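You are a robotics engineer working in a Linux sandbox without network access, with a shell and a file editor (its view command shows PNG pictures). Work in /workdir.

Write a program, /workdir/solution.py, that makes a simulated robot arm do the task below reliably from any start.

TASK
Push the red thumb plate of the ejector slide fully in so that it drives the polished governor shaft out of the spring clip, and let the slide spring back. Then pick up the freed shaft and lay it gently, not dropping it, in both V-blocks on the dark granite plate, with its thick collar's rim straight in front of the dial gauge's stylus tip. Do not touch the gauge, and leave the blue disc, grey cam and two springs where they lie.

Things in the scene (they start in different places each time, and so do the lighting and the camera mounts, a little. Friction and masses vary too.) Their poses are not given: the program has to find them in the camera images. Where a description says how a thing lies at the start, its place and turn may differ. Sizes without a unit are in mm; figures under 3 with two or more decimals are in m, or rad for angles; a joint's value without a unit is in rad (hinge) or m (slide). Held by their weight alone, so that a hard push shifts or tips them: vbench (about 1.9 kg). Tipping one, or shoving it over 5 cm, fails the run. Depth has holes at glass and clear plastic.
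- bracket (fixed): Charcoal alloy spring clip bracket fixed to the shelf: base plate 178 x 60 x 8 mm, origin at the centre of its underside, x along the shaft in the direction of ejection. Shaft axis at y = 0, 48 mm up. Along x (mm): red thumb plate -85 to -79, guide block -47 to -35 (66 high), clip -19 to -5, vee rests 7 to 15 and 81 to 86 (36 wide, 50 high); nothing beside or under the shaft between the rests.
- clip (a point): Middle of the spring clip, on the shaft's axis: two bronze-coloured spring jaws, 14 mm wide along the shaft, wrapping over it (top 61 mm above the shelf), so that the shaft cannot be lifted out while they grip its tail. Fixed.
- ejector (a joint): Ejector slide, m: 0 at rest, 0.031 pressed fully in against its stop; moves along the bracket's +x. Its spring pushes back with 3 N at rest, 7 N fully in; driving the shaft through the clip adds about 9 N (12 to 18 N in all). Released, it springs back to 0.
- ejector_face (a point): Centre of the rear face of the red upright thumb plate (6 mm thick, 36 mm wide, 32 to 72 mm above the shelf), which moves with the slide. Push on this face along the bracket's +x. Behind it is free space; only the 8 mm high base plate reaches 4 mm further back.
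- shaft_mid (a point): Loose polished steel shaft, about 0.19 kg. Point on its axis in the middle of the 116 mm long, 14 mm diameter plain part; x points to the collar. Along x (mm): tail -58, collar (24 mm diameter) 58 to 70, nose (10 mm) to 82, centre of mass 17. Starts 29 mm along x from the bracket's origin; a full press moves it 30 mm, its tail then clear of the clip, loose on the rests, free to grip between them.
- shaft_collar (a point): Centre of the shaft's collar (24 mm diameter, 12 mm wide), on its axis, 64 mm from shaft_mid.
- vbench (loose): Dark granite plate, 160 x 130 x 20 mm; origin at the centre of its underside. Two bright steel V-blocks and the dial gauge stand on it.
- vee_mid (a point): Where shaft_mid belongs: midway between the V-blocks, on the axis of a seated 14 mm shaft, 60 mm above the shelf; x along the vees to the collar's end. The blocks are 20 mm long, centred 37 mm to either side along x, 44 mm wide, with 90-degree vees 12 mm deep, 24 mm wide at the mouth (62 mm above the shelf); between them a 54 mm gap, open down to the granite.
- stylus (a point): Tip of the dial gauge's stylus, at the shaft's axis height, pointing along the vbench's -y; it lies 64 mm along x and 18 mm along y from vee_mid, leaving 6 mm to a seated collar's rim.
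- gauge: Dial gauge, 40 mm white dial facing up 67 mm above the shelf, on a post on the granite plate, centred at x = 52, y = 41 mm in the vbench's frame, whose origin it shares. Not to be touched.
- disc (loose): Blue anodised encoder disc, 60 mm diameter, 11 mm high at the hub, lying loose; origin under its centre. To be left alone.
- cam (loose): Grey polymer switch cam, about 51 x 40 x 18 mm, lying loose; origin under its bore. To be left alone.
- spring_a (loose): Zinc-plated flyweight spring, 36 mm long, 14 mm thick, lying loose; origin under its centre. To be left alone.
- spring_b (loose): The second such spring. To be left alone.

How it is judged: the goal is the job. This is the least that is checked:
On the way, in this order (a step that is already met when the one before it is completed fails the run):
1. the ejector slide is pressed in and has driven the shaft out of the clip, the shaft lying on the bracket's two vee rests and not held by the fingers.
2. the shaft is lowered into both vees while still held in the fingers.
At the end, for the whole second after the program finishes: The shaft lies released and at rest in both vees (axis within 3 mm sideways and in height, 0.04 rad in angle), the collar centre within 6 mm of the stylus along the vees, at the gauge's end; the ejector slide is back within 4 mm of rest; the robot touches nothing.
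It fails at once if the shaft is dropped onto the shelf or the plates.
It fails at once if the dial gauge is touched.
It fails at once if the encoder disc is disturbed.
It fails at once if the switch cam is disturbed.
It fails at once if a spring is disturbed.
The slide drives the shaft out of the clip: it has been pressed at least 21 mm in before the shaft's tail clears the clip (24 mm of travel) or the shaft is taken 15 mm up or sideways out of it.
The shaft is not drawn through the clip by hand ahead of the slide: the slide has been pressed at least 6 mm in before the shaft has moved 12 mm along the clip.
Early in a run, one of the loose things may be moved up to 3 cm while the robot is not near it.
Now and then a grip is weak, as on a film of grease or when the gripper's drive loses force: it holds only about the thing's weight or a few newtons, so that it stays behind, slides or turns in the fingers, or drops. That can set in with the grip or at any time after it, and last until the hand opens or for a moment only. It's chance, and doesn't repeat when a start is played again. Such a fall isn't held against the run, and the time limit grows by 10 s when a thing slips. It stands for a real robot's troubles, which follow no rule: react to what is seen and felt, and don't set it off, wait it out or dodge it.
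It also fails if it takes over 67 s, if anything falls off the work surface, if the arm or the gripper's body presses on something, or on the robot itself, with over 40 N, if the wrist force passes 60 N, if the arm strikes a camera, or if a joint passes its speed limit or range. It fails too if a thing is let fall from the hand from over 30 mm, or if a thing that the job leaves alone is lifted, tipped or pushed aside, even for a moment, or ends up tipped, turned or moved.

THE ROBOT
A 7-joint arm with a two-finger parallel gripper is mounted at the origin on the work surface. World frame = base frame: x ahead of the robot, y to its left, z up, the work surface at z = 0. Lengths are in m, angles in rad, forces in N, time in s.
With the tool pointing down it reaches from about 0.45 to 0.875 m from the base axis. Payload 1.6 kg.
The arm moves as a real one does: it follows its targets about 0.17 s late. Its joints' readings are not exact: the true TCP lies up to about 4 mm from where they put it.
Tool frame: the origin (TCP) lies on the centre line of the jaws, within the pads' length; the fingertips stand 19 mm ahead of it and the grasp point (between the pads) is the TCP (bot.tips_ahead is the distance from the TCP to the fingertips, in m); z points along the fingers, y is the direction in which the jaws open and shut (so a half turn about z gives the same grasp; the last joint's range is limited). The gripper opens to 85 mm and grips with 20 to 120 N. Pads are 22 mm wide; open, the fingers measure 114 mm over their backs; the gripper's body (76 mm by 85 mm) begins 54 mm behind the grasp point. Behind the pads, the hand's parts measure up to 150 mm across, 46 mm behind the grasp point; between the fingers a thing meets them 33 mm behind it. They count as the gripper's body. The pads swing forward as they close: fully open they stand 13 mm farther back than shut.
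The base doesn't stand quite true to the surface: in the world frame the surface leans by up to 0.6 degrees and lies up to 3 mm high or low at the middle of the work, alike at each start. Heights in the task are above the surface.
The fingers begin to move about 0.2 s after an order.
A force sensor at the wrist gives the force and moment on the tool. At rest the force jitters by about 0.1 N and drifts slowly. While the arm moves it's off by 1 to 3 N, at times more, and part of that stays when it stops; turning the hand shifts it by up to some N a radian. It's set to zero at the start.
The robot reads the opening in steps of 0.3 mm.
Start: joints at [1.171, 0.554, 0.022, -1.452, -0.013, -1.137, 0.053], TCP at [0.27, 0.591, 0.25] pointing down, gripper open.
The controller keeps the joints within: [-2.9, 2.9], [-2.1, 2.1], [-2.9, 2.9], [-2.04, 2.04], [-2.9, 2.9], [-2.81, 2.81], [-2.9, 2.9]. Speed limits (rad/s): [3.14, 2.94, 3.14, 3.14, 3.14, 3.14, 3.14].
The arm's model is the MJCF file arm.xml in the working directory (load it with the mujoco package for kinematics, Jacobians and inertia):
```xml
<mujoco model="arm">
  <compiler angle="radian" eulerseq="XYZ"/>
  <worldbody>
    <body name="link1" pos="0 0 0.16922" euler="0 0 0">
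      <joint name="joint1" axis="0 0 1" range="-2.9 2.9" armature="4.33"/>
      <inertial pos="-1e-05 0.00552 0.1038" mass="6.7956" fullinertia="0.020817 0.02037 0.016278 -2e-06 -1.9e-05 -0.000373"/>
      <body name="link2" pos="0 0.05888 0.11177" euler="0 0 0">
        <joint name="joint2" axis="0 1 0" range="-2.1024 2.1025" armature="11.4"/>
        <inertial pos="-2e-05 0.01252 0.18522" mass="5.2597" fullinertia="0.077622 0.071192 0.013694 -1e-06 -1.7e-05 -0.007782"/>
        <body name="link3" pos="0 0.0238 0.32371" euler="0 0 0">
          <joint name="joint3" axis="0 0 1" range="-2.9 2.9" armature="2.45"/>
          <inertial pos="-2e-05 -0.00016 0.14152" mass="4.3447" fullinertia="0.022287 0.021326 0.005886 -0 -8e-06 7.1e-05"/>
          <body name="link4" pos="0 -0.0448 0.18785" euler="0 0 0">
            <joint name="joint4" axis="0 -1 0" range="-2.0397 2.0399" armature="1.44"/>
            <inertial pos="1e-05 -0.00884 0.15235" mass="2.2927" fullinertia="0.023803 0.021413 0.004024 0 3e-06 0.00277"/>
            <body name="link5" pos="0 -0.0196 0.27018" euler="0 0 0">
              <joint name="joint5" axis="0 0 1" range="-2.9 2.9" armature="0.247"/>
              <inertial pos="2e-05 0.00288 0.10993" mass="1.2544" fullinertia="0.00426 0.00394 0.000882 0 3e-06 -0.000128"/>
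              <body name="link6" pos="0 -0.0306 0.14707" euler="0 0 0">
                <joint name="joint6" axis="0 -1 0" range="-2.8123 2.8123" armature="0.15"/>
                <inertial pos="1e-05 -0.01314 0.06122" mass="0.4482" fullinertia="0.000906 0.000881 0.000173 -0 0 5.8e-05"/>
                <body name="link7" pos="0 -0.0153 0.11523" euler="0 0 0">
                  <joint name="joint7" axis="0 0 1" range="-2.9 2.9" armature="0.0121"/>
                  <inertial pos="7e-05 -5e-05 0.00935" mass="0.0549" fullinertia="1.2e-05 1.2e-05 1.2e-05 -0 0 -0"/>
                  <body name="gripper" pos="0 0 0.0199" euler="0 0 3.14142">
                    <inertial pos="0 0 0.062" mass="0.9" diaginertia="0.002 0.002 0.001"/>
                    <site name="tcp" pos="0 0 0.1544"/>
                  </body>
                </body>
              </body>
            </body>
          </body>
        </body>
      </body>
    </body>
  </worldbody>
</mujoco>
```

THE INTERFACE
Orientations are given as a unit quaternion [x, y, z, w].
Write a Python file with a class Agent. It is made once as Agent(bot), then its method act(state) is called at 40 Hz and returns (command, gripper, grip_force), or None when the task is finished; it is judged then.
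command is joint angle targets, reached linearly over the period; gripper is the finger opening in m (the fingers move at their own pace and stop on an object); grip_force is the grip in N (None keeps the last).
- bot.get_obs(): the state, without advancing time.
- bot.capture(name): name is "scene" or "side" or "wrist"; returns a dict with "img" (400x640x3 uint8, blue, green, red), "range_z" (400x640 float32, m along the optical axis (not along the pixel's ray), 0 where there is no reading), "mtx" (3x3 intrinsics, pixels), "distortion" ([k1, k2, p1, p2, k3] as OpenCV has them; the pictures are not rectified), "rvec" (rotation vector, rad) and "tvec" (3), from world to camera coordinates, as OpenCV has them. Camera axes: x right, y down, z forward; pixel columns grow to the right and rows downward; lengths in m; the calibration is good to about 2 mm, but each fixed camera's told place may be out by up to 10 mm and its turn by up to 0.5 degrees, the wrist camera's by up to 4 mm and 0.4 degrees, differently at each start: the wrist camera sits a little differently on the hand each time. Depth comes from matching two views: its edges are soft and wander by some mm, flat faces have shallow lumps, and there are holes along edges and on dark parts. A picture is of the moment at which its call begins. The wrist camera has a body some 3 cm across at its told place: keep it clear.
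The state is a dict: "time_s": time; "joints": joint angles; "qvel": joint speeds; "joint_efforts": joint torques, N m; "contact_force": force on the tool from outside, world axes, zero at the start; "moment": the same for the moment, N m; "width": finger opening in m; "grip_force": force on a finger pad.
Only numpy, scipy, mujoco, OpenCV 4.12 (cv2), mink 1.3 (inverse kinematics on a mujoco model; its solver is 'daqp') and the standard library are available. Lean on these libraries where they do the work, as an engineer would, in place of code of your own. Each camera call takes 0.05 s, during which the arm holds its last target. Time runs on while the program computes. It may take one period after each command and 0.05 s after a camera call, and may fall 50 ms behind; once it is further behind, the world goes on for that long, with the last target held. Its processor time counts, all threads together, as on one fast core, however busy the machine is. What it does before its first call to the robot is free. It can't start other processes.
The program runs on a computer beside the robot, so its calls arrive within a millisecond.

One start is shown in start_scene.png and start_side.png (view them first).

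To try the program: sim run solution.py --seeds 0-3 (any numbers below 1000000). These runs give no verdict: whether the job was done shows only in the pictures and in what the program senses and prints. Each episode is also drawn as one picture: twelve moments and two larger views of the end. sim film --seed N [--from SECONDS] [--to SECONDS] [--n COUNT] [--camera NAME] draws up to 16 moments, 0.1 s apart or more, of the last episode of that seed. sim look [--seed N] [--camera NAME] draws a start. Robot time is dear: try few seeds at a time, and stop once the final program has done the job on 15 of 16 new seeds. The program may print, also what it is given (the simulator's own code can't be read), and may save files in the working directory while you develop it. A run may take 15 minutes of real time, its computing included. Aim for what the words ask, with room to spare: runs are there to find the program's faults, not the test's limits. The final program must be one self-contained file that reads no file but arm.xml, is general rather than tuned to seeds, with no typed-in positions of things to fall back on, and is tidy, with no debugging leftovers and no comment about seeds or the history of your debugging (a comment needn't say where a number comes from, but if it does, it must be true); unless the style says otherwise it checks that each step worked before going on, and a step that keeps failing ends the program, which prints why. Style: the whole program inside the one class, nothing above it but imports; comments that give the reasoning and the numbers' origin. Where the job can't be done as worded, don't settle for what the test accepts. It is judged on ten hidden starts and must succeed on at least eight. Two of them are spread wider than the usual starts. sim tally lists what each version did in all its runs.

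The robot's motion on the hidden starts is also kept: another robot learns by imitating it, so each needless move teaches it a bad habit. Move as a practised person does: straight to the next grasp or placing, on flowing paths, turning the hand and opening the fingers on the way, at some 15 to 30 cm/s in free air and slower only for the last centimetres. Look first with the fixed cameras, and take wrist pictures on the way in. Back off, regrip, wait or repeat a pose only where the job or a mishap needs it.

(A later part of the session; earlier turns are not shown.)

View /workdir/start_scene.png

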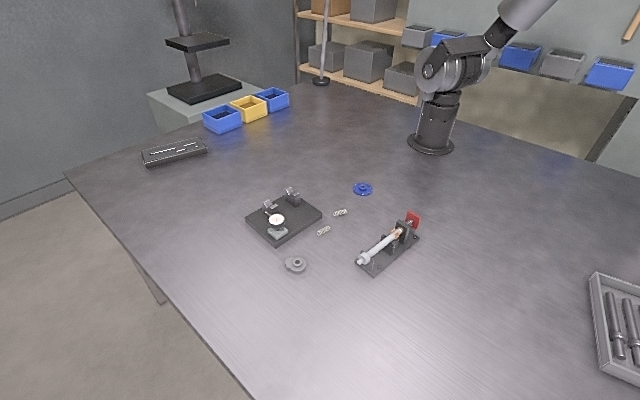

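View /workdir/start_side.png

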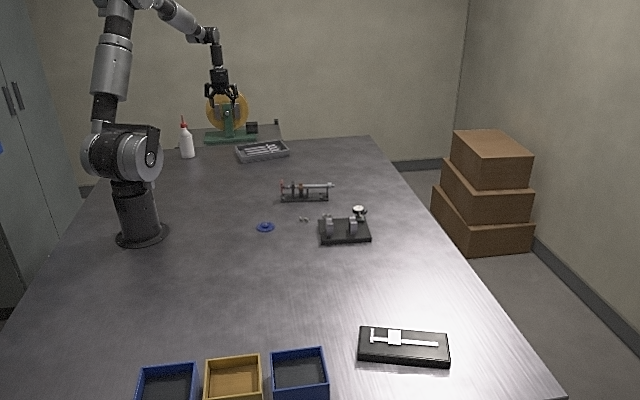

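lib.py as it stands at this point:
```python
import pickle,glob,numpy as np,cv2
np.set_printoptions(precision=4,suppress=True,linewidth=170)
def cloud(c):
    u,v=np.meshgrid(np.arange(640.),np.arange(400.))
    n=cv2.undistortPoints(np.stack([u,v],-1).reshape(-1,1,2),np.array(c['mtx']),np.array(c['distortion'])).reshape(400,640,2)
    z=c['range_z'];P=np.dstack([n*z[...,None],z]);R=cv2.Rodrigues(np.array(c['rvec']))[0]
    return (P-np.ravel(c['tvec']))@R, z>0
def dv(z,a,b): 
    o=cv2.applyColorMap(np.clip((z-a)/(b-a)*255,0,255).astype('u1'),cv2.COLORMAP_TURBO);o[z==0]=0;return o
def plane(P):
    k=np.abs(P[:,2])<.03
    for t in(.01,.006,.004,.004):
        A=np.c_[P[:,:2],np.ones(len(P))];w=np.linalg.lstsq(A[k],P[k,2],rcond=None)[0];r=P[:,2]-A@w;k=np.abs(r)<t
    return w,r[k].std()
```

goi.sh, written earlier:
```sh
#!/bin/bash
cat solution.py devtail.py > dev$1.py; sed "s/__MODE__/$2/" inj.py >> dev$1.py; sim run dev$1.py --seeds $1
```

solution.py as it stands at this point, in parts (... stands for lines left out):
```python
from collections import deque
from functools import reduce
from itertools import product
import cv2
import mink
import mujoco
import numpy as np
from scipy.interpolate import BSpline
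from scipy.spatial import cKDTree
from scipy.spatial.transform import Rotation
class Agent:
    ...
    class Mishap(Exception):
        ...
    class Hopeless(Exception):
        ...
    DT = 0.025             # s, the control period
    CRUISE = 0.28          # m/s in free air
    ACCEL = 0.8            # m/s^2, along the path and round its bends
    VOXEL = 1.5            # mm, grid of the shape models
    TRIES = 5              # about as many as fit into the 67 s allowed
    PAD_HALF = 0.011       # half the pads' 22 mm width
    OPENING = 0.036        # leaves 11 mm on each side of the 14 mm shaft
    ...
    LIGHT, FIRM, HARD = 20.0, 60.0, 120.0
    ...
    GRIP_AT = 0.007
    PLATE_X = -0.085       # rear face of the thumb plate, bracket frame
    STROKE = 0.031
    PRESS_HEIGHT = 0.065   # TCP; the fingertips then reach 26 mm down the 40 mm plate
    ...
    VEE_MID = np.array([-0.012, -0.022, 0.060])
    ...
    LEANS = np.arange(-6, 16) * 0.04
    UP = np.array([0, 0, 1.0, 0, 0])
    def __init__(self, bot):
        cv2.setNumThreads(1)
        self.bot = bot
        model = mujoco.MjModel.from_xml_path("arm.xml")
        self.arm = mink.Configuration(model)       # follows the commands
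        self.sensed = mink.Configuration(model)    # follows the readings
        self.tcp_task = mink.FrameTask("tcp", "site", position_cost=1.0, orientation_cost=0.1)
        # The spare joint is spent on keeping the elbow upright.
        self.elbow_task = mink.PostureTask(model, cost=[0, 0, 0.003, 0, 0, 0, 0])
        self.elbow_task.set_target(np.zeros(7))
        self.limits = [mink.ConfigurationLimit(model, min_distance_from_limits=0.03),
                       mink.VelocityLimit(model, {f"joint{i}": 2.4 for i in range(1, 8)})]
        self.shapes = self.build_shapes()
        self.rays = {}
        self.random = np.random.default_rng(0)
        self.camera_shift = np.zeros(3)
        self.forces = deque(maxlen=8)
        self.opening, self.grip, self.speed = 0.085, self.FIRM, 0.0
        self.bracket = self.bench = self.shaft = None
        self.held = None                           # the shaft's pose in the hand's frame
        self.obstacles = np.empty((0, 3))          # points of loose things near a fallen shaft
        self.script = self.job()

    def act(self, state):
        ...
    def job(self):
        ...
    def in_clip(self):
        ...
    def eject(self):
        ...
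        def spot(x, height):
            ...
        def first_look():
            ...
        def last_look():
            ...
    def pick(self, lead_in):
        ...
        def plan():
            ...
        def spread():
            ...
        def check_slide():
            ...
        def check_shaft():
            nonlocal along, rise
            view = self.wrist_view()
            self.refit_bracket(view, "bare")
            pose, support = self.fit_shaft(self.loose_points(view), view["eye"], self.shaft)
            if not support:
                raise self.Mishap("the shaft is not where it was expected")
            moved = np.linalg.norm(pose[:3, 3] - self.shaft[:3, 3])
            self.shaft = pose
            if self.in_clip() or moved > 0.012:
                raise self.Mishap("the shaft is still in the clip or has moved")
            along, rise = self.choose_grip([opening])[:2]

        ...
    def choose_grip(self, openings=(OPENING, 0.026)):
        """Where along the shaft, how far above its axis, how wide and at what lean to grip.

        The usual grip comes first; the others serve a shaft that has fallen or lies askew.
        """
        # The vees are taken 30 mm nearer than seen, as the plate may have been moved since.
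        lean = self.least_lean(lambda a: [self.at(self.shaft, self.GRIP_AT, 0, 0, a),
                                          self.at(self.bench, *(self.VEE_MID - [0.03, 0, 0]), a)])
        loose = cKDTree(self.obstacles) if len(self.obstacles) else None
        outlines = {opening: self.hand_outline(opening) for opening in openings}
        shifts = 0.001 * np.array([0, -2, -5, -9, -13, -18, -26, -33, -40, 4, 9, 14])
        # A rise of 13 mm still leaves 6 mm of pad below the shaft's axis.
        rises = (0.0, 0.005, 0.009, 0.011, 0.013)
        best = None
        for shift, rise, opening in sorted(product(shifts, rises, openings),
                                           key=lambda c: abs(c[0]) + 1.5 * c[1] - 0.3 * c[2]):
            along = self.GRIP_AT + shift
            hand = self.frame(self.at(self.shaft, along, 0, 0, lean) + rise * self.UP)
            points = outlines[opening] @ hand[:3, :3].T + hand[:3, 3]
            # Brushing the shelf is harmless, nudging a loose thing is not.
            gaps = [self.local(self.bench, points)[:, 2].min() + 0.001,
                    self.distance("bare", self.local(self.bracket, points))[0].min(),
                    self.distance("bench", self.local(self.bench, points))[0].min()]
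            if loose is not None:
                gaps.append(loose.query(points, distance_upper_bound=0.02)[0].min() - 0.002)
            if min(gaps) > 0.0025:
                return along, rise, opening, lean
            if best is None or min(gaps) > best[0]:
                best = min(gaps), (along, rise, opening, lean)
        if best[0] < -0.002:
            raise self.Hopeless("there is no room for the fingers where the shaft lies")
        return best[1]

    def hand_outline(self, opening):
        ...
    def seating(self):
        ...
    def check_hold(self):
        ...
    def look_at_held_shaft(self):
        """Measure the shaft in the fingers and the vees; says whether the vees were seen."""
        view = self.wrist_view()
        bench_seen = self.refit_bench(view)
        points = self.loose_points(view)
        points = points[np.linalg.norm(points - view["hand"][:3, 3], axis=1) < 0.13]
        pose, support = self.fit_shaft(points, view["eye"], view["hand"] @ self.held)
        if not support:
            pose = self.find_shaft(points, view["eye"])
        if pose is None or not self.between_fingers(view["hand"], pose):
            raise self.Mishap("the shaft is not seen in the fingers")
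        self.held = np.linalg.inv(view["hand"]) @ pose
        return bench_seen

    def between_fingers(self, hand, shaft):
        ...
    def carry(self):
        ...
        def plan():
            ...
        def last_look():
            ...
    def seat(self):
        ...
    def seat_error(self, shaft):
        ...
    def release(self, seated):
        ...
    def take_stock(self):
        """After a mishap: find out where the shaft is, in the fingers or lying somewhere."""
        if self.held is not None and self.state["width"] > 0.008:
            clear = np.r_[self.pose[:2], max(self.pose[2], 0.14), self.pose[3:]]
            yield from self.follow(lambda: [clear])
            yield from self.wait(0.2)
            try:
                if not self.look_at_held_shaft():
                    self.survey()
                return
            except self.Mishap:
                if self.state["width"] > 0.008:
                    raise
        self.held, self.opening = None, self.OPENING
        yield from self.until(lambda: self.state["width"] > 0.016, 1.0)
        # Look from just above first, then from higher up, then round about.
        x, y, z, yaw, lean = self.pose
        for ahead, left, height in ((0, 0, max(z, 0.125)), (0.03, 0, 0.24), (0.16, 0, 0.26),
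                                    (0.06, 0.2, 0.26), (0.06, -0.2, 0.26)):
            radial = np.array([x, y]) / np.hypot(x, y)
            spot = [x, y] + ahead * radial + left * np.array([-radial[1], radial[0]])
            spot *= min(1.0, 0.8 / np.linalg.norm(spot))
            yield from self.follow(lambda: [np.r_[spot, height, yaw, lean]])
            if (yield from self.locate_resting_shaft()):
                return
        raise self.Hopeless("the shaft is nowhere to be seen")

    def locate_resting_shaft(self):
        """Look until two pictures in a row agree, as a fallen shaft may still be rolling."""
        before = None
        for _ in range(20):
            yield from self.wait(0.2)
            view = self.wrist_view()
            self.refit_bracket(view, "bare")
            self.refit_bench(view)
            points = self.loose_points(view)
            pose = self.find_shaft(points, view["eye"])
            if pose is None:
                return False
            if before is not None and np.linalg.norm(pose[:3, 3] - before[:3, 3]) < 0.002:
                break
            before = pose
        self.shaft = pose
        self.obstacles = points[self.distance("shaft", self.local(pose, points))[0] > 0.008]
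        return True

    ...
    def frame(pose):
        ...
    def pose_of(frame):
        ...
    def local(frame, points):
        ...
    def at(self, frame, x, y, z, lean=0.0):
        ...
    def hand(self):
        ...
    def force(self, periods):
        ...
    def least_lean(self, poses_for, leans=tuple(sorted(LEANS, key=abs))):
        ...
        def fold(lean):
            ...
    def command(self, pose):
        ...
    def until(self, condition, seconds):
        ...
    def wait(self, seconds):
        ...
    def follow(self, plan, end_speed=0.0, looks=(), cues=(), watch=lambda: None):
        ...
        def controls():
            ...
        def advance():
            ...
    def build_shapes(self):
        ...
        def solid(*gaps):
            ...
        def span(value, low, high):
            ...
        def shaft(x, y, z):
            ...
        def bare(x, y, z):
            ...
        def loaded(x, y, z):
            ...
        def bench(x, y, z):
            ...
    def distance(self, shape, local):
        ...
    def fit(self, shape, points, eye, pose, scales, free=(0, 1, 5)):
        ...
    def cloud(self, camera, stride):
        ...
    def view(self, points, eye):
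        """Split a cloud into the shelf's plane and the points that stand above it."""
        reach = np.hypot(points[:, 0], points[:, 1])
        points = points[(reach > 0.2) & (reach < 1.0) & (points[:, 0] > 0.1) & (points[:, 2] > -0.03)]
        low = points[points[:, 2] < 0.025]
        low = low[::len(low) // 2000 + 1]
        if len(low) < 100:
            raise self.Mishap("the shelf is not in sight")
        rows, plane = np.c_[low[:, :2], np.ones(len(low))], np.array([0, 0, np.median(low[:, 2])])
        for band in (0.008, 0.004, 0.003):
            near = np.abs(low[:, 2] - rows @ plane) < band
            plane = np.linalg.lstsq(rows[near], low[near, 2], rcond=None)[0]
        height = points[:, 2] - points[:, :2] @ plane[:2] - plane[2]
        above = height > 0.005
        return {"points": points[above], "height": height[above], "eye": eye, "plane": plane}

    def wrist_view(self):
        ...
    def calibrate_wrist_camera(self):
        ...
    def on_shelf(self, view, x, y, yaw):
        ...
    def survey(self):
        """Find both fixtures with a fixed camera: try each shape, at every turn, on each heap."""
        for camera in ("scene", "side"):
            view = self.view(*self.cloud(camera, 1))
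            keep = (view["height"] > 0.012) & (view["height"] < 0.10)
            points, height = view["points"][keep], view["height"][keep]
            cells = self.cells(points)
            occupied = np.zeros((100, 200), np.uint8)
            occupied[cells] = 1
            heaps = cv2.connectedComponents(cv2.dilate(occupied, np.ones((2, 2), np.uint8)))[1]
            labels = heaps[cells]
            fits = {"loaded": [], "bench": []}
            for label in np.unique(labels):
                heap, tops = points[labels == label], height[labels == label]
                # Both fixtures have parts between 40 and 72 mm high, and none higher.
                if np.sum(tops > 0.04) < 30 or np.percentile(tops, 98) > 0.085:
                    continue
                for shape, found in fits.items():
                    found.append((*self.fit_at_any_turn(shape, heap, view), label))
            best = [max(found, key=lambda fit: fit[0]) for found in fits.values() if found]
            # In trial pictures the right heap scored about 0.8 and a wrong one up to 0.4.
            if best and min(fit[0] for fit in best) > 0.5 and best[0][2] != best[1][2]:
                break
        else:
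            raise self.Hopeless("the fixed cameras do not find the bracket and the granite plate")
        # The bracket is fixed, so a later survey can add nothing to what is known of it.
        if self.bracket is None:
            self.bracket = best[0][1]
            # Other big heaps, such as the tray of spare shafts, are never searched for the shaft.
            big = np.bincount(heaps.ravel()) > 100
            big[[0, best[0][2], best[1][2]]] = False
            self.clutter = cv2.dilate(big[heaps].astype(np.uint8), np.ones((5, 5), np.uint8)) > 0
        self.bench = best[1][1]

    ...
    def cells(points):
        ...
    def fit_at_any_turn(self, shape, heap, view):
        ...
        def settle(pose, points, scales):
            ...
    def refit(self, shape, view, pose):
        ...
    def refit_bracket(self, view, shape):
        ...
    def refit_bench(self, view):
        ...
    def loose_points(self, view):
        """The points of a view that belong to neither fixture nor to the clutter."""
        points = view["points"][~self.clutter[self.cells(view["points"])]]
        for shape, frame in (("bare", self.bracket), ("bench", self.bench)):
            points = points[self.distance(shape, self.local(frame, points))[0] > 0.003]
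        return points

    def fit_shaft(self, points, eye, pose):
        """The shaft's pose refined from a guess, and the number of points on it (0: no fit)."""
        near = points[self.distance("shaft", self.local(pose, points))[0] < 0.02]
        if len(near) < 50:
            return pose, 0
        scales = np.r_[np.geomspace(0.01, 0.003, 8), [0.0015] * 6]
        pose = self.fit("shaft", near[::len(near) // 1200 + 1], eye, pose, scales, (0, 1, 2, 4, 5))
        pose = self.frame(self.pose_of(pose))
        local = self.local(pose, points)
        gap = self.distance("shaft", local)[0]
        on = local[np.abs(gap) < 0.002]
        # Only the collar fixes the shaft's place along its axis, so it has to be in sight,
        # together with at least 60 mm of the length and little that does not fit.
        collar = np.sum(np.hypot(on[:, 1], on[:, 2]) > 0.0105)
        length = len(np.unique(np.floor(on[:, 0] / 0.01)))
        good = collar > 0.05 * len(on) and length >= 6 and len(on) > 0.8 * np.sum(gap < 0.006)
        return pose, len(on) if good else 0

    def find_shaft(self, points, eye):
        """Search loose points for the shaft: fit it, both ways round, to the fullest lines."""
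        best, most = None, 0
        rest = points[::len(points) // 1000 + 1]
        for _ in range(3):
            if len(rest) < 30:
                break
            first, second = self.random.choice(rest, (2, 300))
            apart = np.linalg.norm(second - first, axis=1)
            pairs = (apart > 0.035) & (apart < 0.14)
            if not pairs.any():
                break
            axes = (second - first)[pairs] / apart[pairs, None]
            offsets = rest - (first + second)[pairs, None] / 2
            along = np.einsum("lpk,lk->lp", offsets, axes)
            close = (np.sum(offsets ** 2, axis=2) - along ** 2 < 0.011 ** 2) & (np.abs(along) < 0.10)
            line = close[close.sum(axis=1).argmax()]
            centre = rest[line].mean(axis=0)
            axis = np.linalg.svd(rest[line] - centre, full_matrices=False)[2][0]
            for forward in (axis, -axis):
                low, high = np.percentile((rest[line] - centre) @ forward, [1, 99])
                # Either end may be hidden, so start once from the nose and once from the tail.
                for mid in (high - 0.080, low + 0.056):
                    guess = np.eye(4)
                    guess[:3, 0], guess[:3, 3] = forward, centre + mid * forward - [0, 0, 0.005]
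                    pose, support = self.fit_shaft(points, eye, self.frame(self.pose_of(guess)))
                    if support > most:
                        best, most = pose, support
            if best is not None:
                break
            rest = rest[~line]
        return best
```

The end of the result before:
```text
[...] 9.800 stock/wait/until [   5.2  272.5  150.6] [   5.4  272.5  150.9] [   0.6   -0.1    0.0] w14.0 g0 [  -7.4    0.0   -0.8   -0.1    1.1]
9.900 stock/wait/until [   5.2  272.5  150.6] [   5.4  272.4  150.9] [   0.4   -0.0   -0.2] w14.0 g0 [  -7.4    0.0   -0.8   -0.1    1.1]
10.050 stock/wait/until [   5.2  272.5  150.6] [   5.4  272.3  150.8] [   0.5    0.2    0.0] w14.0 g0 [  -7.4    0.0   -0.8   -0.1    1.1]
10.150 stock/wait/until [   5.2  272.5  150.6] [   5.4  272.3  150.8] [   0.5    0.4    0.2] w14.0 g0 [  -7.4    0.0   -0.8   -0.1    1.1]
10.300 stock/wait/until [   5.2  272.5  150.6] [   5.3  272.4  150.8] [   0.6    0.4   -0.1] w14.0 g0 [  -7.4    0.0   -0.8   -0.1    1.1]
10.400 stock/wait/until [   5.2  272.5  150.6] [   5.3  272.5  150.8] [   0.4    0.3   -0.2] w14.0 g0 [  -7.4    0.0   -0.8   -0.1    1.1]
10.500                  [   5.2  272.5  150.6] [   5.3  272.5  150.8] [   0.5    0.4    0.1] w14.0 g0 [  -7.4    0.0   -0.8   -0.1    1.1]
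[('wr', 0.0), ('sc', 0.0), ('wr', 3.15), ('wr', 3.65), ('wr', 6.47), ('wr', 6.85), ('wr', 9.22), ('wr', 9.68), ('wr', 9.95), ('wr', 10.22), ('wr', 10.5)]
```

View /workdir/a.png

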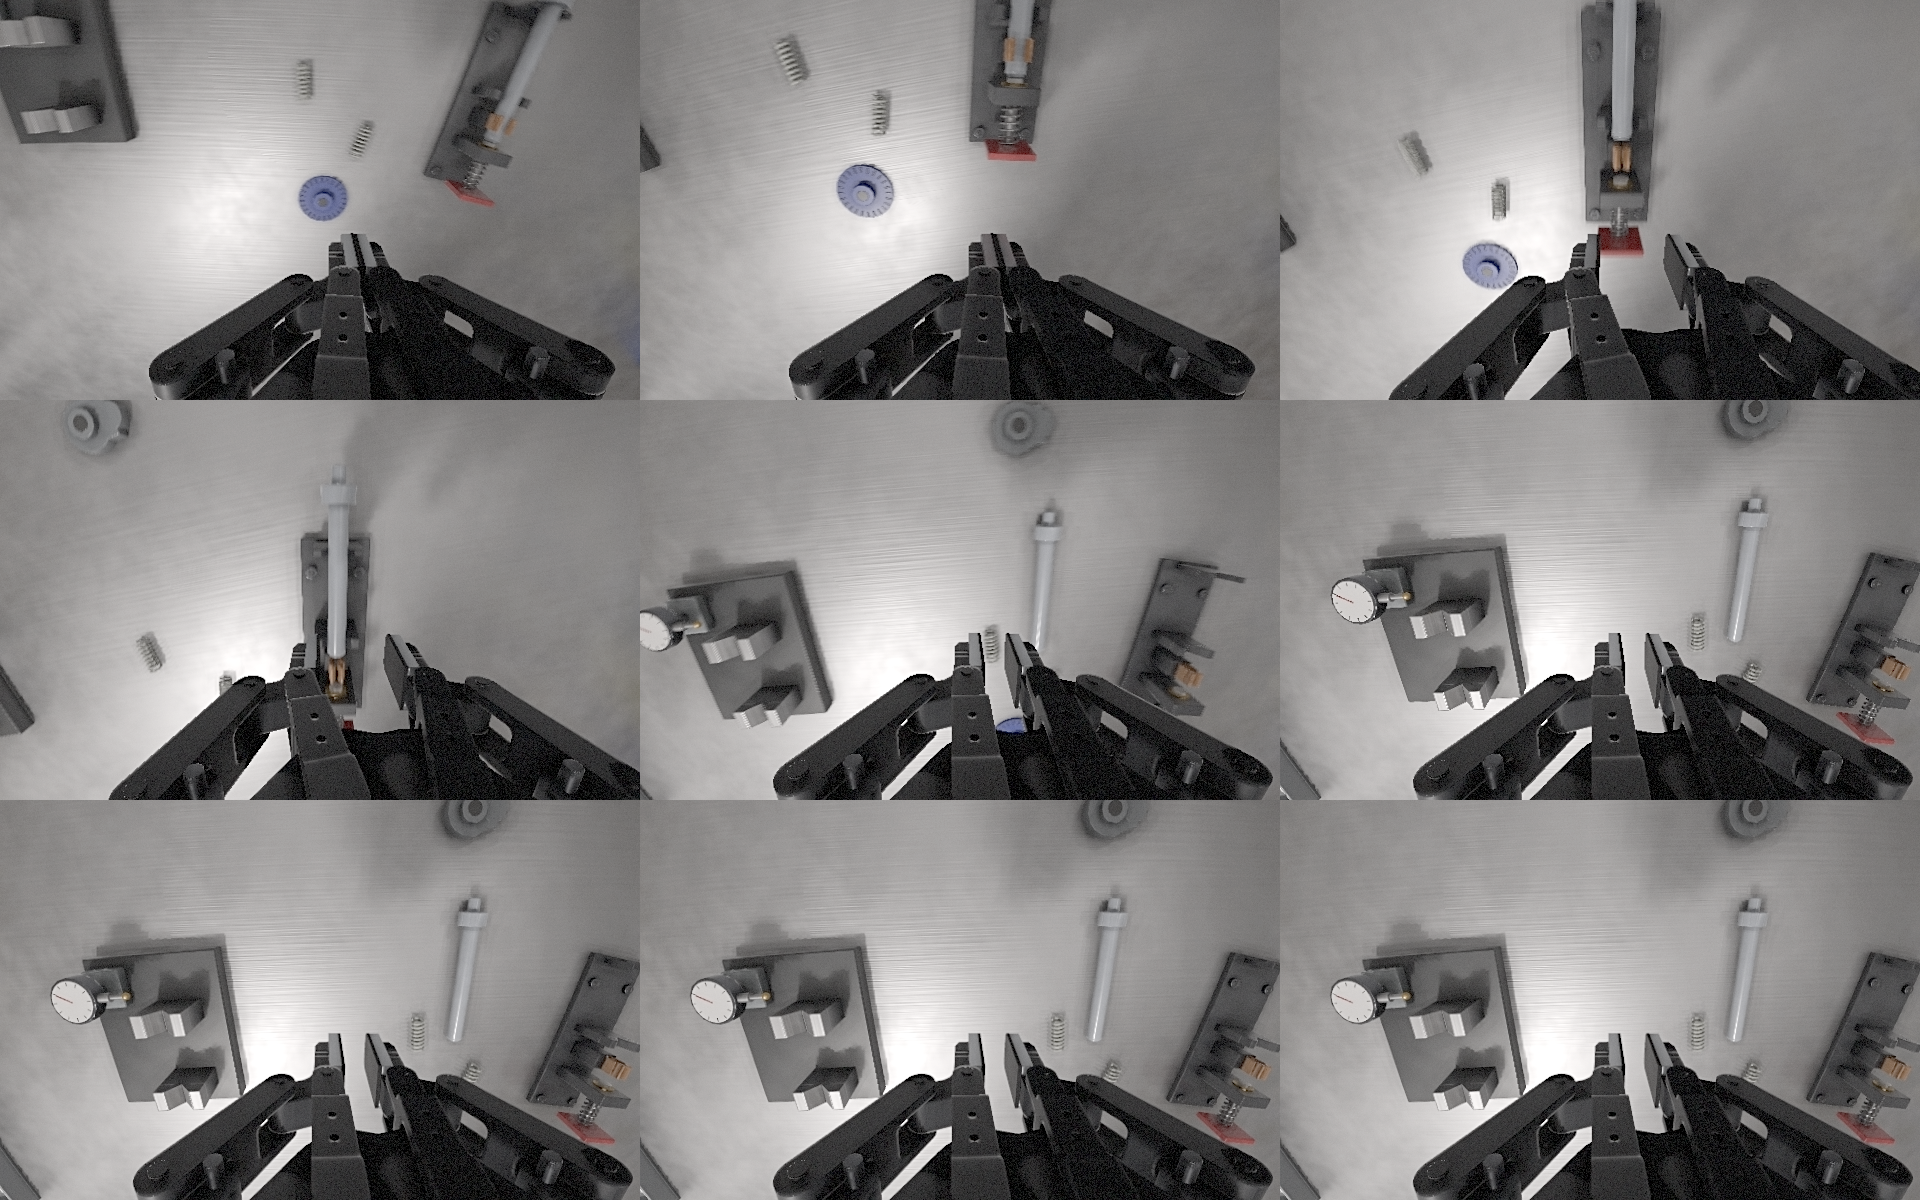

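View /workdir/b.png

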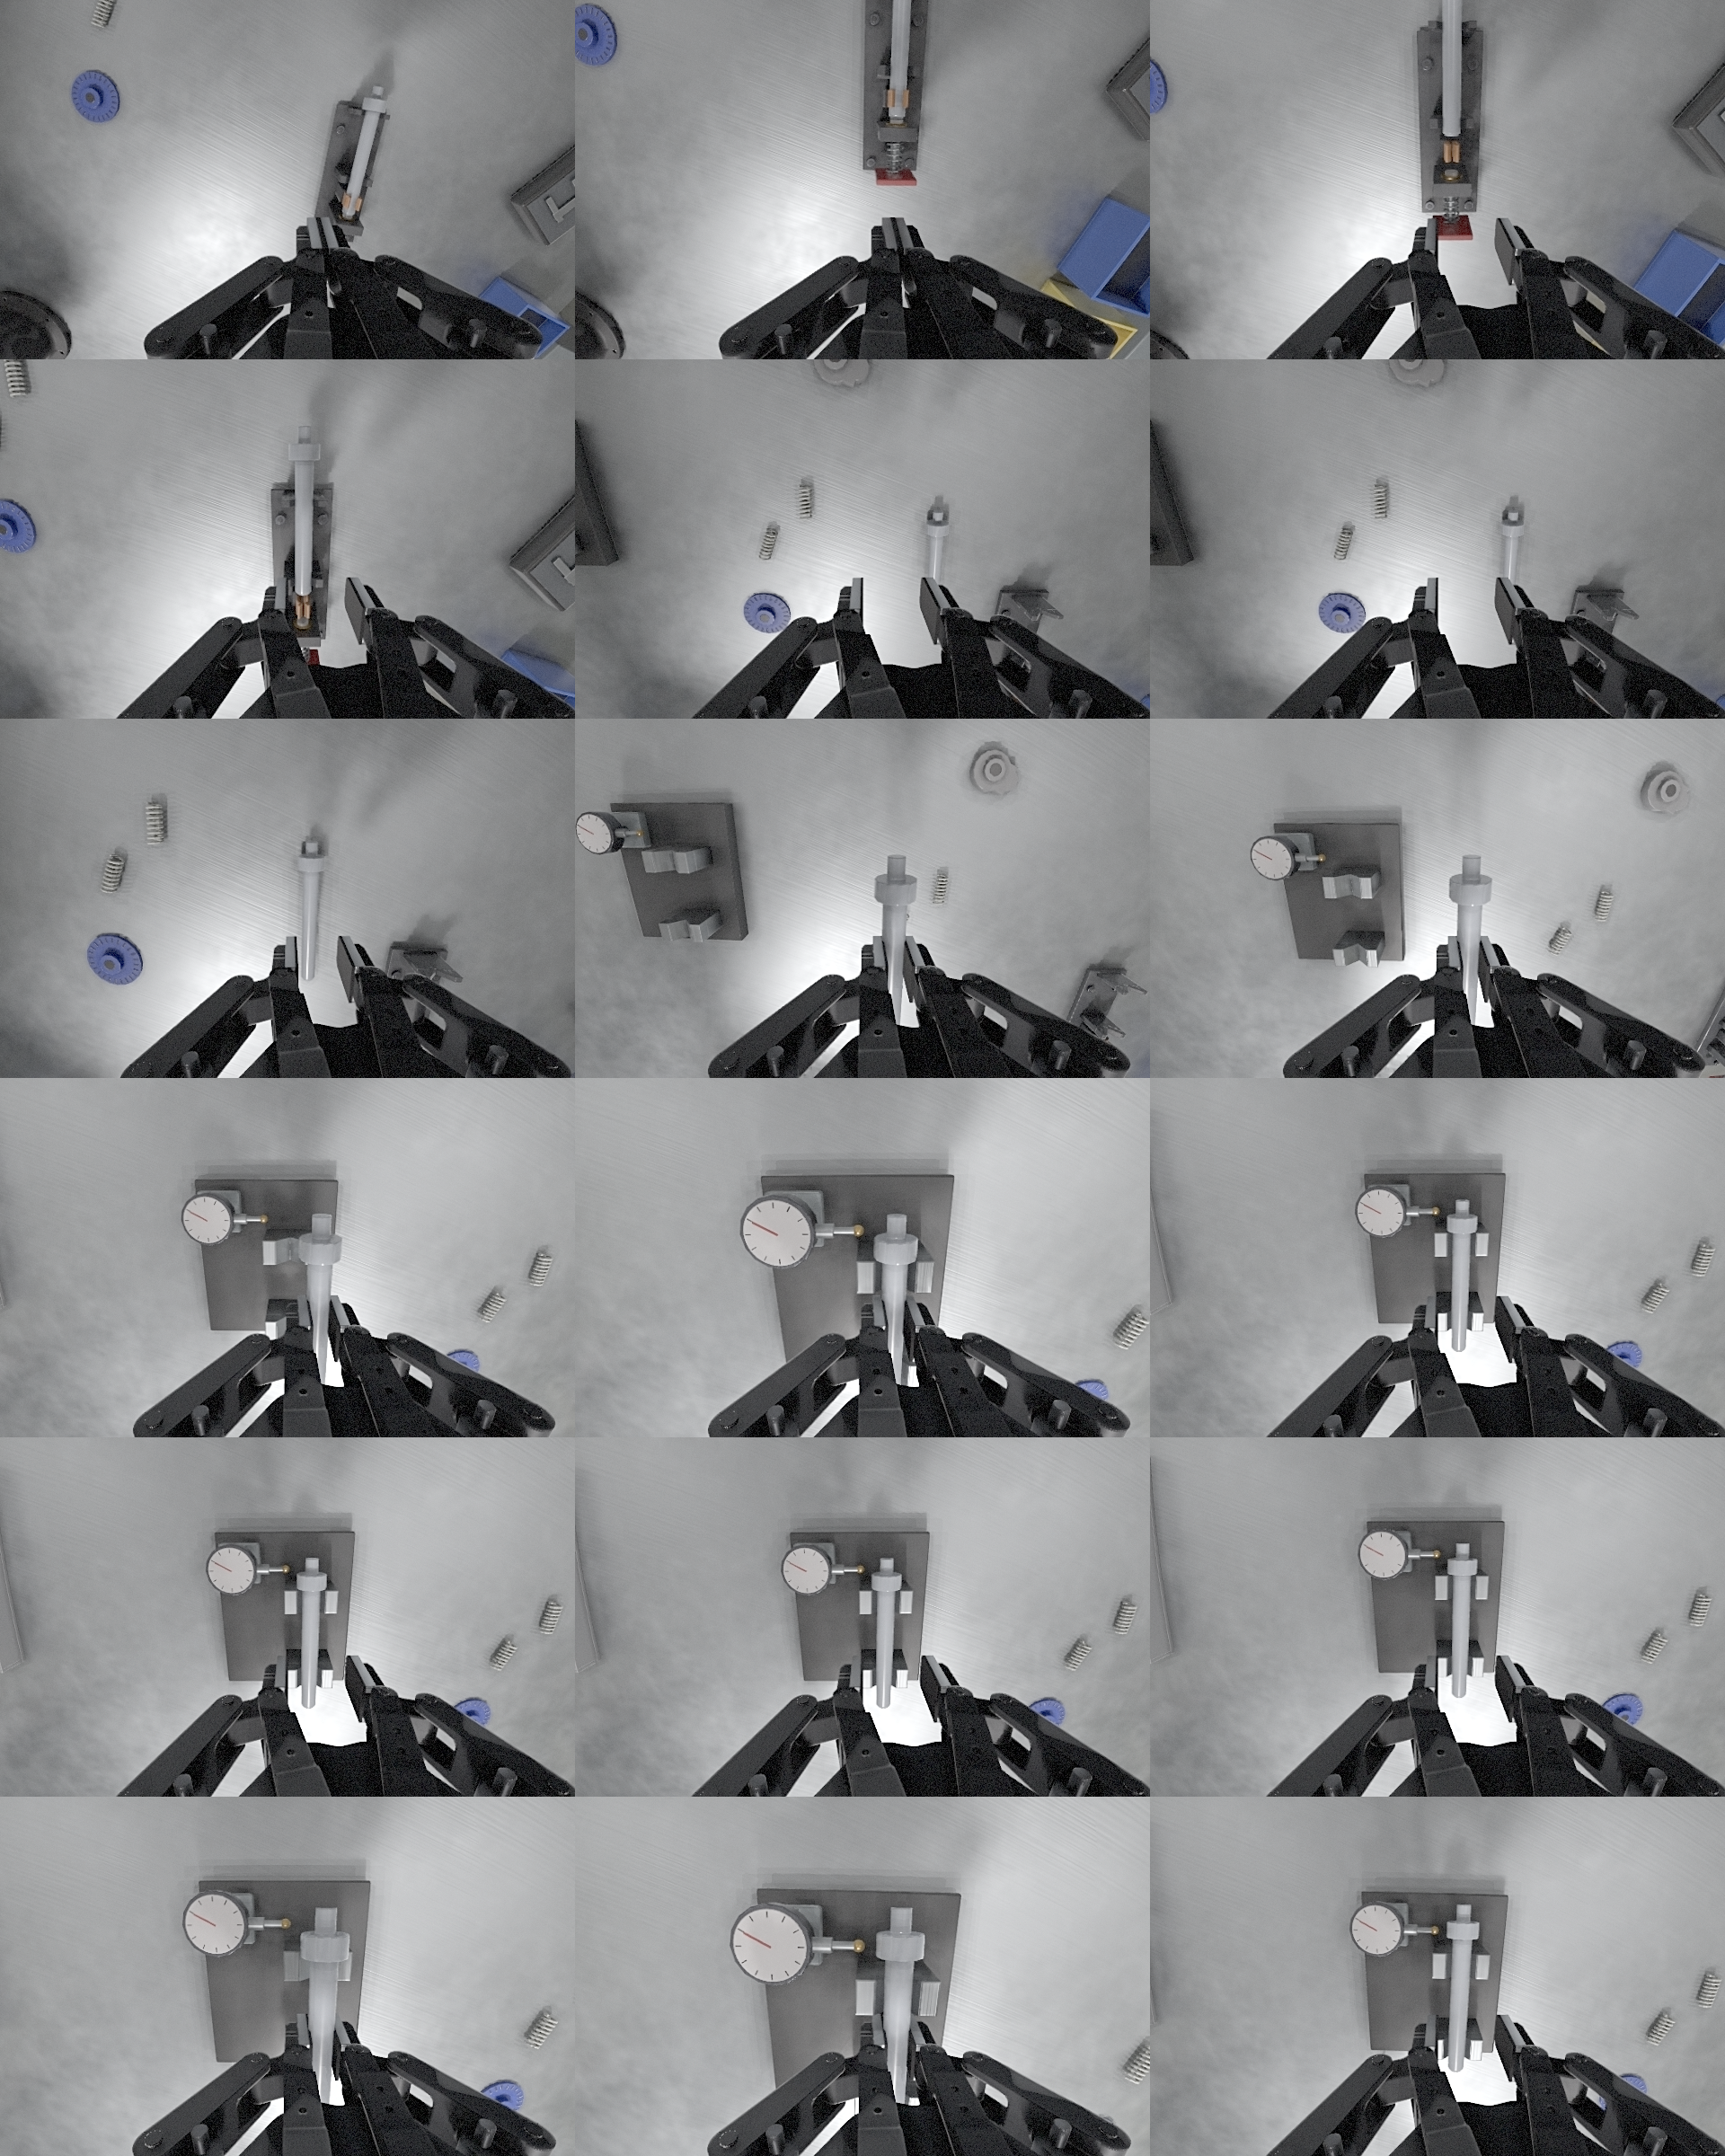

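```bash
cd /workdir; cat > off6.py <<'E'
from lib import *
from solution import Agent
from scipy.spatial import cKDTree
class Bot:
    def capture(s,n):return s.d[n]
b=Bot();a=Agent(b);a.clutter=np.zeros((100,200),bool);o=[]
for tag,t in(('218188',10.97),('422496',9.46),('525811',9.78),('233714',10.38)):
    d=pickle.load(open(glob.glob('data/r_*%s*'%tag)[0],'rb'));a.camera_shift=d['shift']
    n,c,st=min(d['caps'],key=lambda x:abs(x[2]['time_s']-t));l=[l for l in d['log'] if l['st']['time_s']==st['time_s']][0]
    a.bracket,a.bench,a.shaft,a.state=l['br'],l['be'],l['sh'],st;b.d={n:c};v=a.wrist_view();P=a.loose_points(v);P=P[a.distance('shaft',a.local(a.shaft,P))[0]>.008]
    cnt=cKDTree(P).query_ball_point(P,.005,return_length=True);im=np.zeros((480,480,3),'u1');L=a.local(a.shaft,P)*1e3
    for p,k,h in zip(L,cnt,P[:,2]):cv2.circle(im,(int(240-p[1]*1.5),int(240-p[0]*1.5)),1,(255,0,0) if h>.025 else (0,255,0) if k>=6 else (0,0,255),-1)
    cv2.rectangle(im,(230,117),(250,327),(255,255,255));o.append(im)
cv2.imwrite('a.png',np.hstack(o))
E
python3 off6.py
```

View /workdir/a.png

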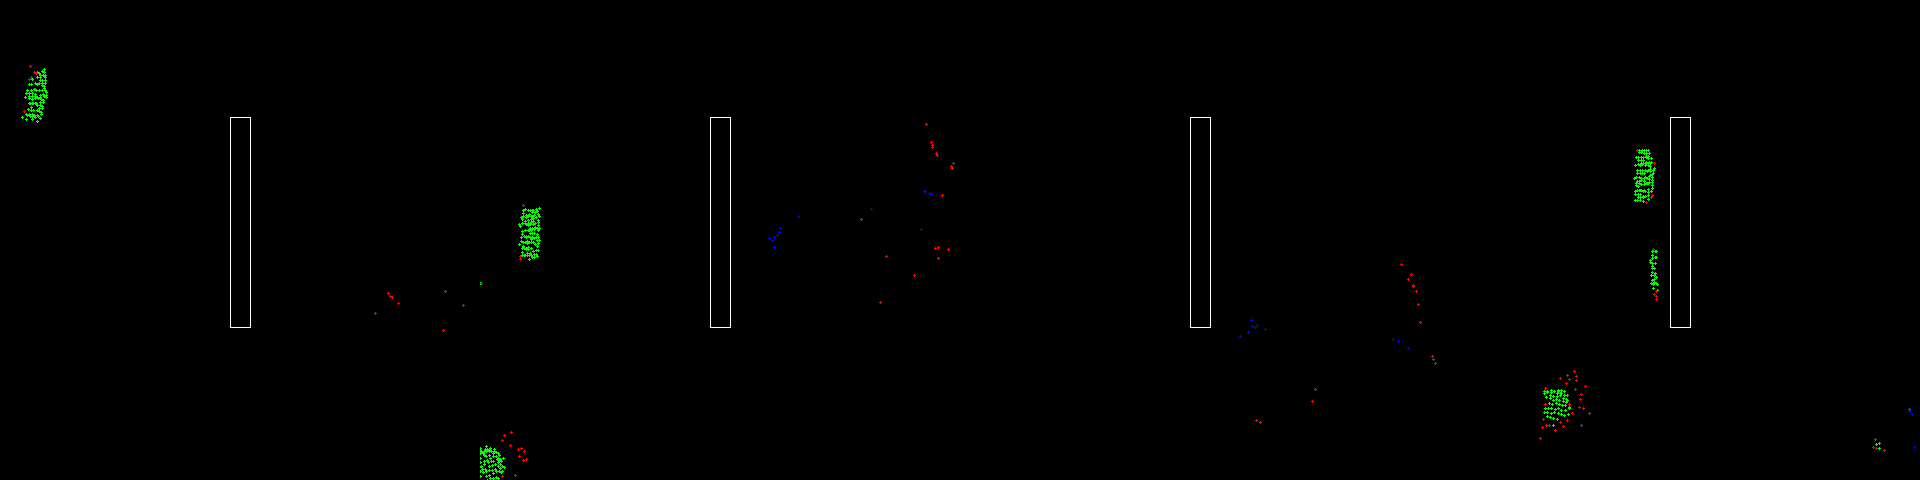

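```bash
cd /workdir; python3 - <<'E'
s=open('solution.py').read()
def rep(a,b):
    global s
    assert s.count(a)==1,a;s=s.replace(a,b)
def between(a,b,new):
    global s
    i=s.index(a);j=s.index(b,i) if b else len(s);s=s[:i]+new+s[j:]
rep("gaps = [self.local(self.bench, points)[:, 2].min() + 0.001,","gaps = [self.height(self.shelf, points).min() + 0.002,")
rep("rises = (0.0, 0.005, 0.009, 0.011, 0.013)","rises = (0.0, 0.005, 0.009, 0.0105, 0.012, 0.013)")
rep('''        height = points[:, 2] - points[:, :2] @ plane[:2] - plane[2]
        above = height > 0.005
        return {"points": points[above], "height": height[above], "eye": eye, "plane": plane}
''','''        self.shelf = plane
        return {"points": points[self.height(plane, points) > 0.005], "eye": eye, "plane": plane}

    @staticmethod
    def height(plane, points):
        return points[:, 2] - points[:, :2] @ plane[:2] - plane[2]
''')
rep('''            keep = (view["height"] > 0.012) & (view["height"] < 0.10)
            points, height = view["points"][keep], view["height"][keep]
''','''            height = self.height(view["plane"], view["points"])
            keep = (height > 0.012) & (height < 0.10)
            points, height = view["points"][keep], height[keep]
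''')
rep('''        self.bracket = self.bench = self.shaft = None
''','''        self.bracket = self.bench = self.shaft = self.clutter = None
        self.shelf = None                          # z = a x + b y + c, from the latest picture
''')
rep('''            pose, support = self.fit_shaft(self.loose_points(view), view["eye"], self.shaft)
            if not support:
''','''            points = self.loose_points(view)
            pose, support = self.fit_shaft(points, view["eye"], self.shaft)
            if not support:
''')
rep('''            along, rise = self.choose_grip([opening])''','''            if not lead_in:
                self.obstacles = np.vstack([self.obstacles, self.other_things(points)])
            along, rise = self.choose_grip([opening])''')
rep('''        self.obstacles = points[self.distance("shaft", self.local(pose, points))[0] > 0.008]
        return True
''','''        self.obstacles = self.other_things(points)
        return True

    def other_things(self, points):
        """The loose points that are neither the shaft nor stray depth readings."""
        points = points[self.distance("shaft", self.local(self.shaft, points))[0] > 0.006]
        if len(points) == 0:
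            return points
        return points[cKDTree(points).query_ball_point(points, 0.005, return_length=True) >= 5]
''')
rep('''            except self.Mishap:
                if self.state["width"] > 0.008:
                    raise
''','''            except self.Mishap:
                # Never open in mid-air while the pads still feel something.
                if self.state["width"] > 0.008 and self.state["grip_force"] > 0.5:
                    raise
''')
rep('''view["hand"] @ self.held)
        if not support:
            pose = self.find_shaft(points, view["eye"])''','''view["hand"] @ self.held, 4)
        if not support:
            pose = self.find_shaft(points, view["eye"], 4)''')
rep('''        pose, support = self.fit_shaft(points, view["eye"], view["hand"]''','''        # The hand hides all but some 4 cm of a shaft that has turned far.
        pose, support = self.fit_shaft(points, view["eye"], view["hand"]''')
rep("def fit_shaft(self, points, eye, pose):","def fit_shaft(self, points, eye, pose, least_cm=6):")
rep("together with at least 60 mm of the length and little that does not fit.","together with enough of the length and little that does not fit.")
rep('''        good = collar > 0.05 * len(on) and length >= 6 and len(on) > 0.8 * np.sum(gap < 0.006)
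''','''        clean = len(on) > 0.8 * np.sum(gap < 0.006)
        good = collar > 0.05 * len(on) and length >= least_cm and clean
''')
rep("def find_shaft(self, points, eye):","def find_shaft(self, points, eye, least_cm=6):")
rep('''                    pose, support = self.fit_shaft(points, eye, self.frame(self.pose_of(guess)))
''','''                    guess = self.frame(self.pose_of(guess))
                    pose, support = self.fit_shaft(points, eye, guess, least_cm)
''')
open('solution.py','w').write(s)
E
./goi.sh 33 "(0.5,9,0.01395)" & ./goi.sh 36 "(0.6,9,0.01378)" & ./goi.sh 37 "(0.6,0.75,0.0139)" & ./goi.sh 38 "(0.6,0.9,0.01385)"; wait
```

```text
seed 38: ran (12.3 s, 0.07 s of it while the program computed)
  peaks (forces smoothed over 0.04 s; joint_speed as a share of its limit): {'wrist_N': 19.52, 'joint_speed': 0.16}
  printed:
    Done: the collar is -0.9 mm from the stylus along the vees, the axis +0.2 mm sideways and -0.1 mm high.
    log 15655986672 t 10.9
seed 36: ran (12.59 s, 0.19 s of it while the program computed)
  peaks (forces smoothed over 0.04 s; joint_speed as a share of its limit): {'wrist_N': 15.93, 'joint_speed': 0.23}
  printed:
    Done: the collar is +0.9 mm from the stylus along the vees, the axis -0.7 mm sideways and +0.1 mm high.
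    log 15655897416 t 11.2
seed 38 drawn, picture: /workdir/pics/film_40_38.png
1 run
seed 37: ran (14.22 s, 0.12 s of it while the program computed)
  peaks (forces smoothed over 0.04 s; joint_speed as a share of its limit): {'wrist_N': 14.72, 'joint_speed': 0.27}
  printed:
    Done: the collar is +0.5 mm from the stylus along the vees, the axis +0.5 mm sideways and -0.2 mm high.
    log 15655922582 t 12.9
seed 36 drawn, picture: /workdir/pics/film_41_36.png
1 run
seed 37 drawn, picture: /workdir/pics/film_38_37.png
1 run
seed 33: ran (18.62 s, 0.15 s of it while the program computed)
  peaks (forces smoothed over 0.04 s; joint_speed as a share of its limit): {'wrist_N': 21.0, 'joint_speed': 0.27}
  printed:
    At 9.4 s: the shaft is not seen in the fingers
    Gave up at 17.2 s: the shaft is nowhere to be seen
    log 15656025748 t 17.2
seed 33 drawn, picture: /workdir/pics/film_39_33.png
1 run
```

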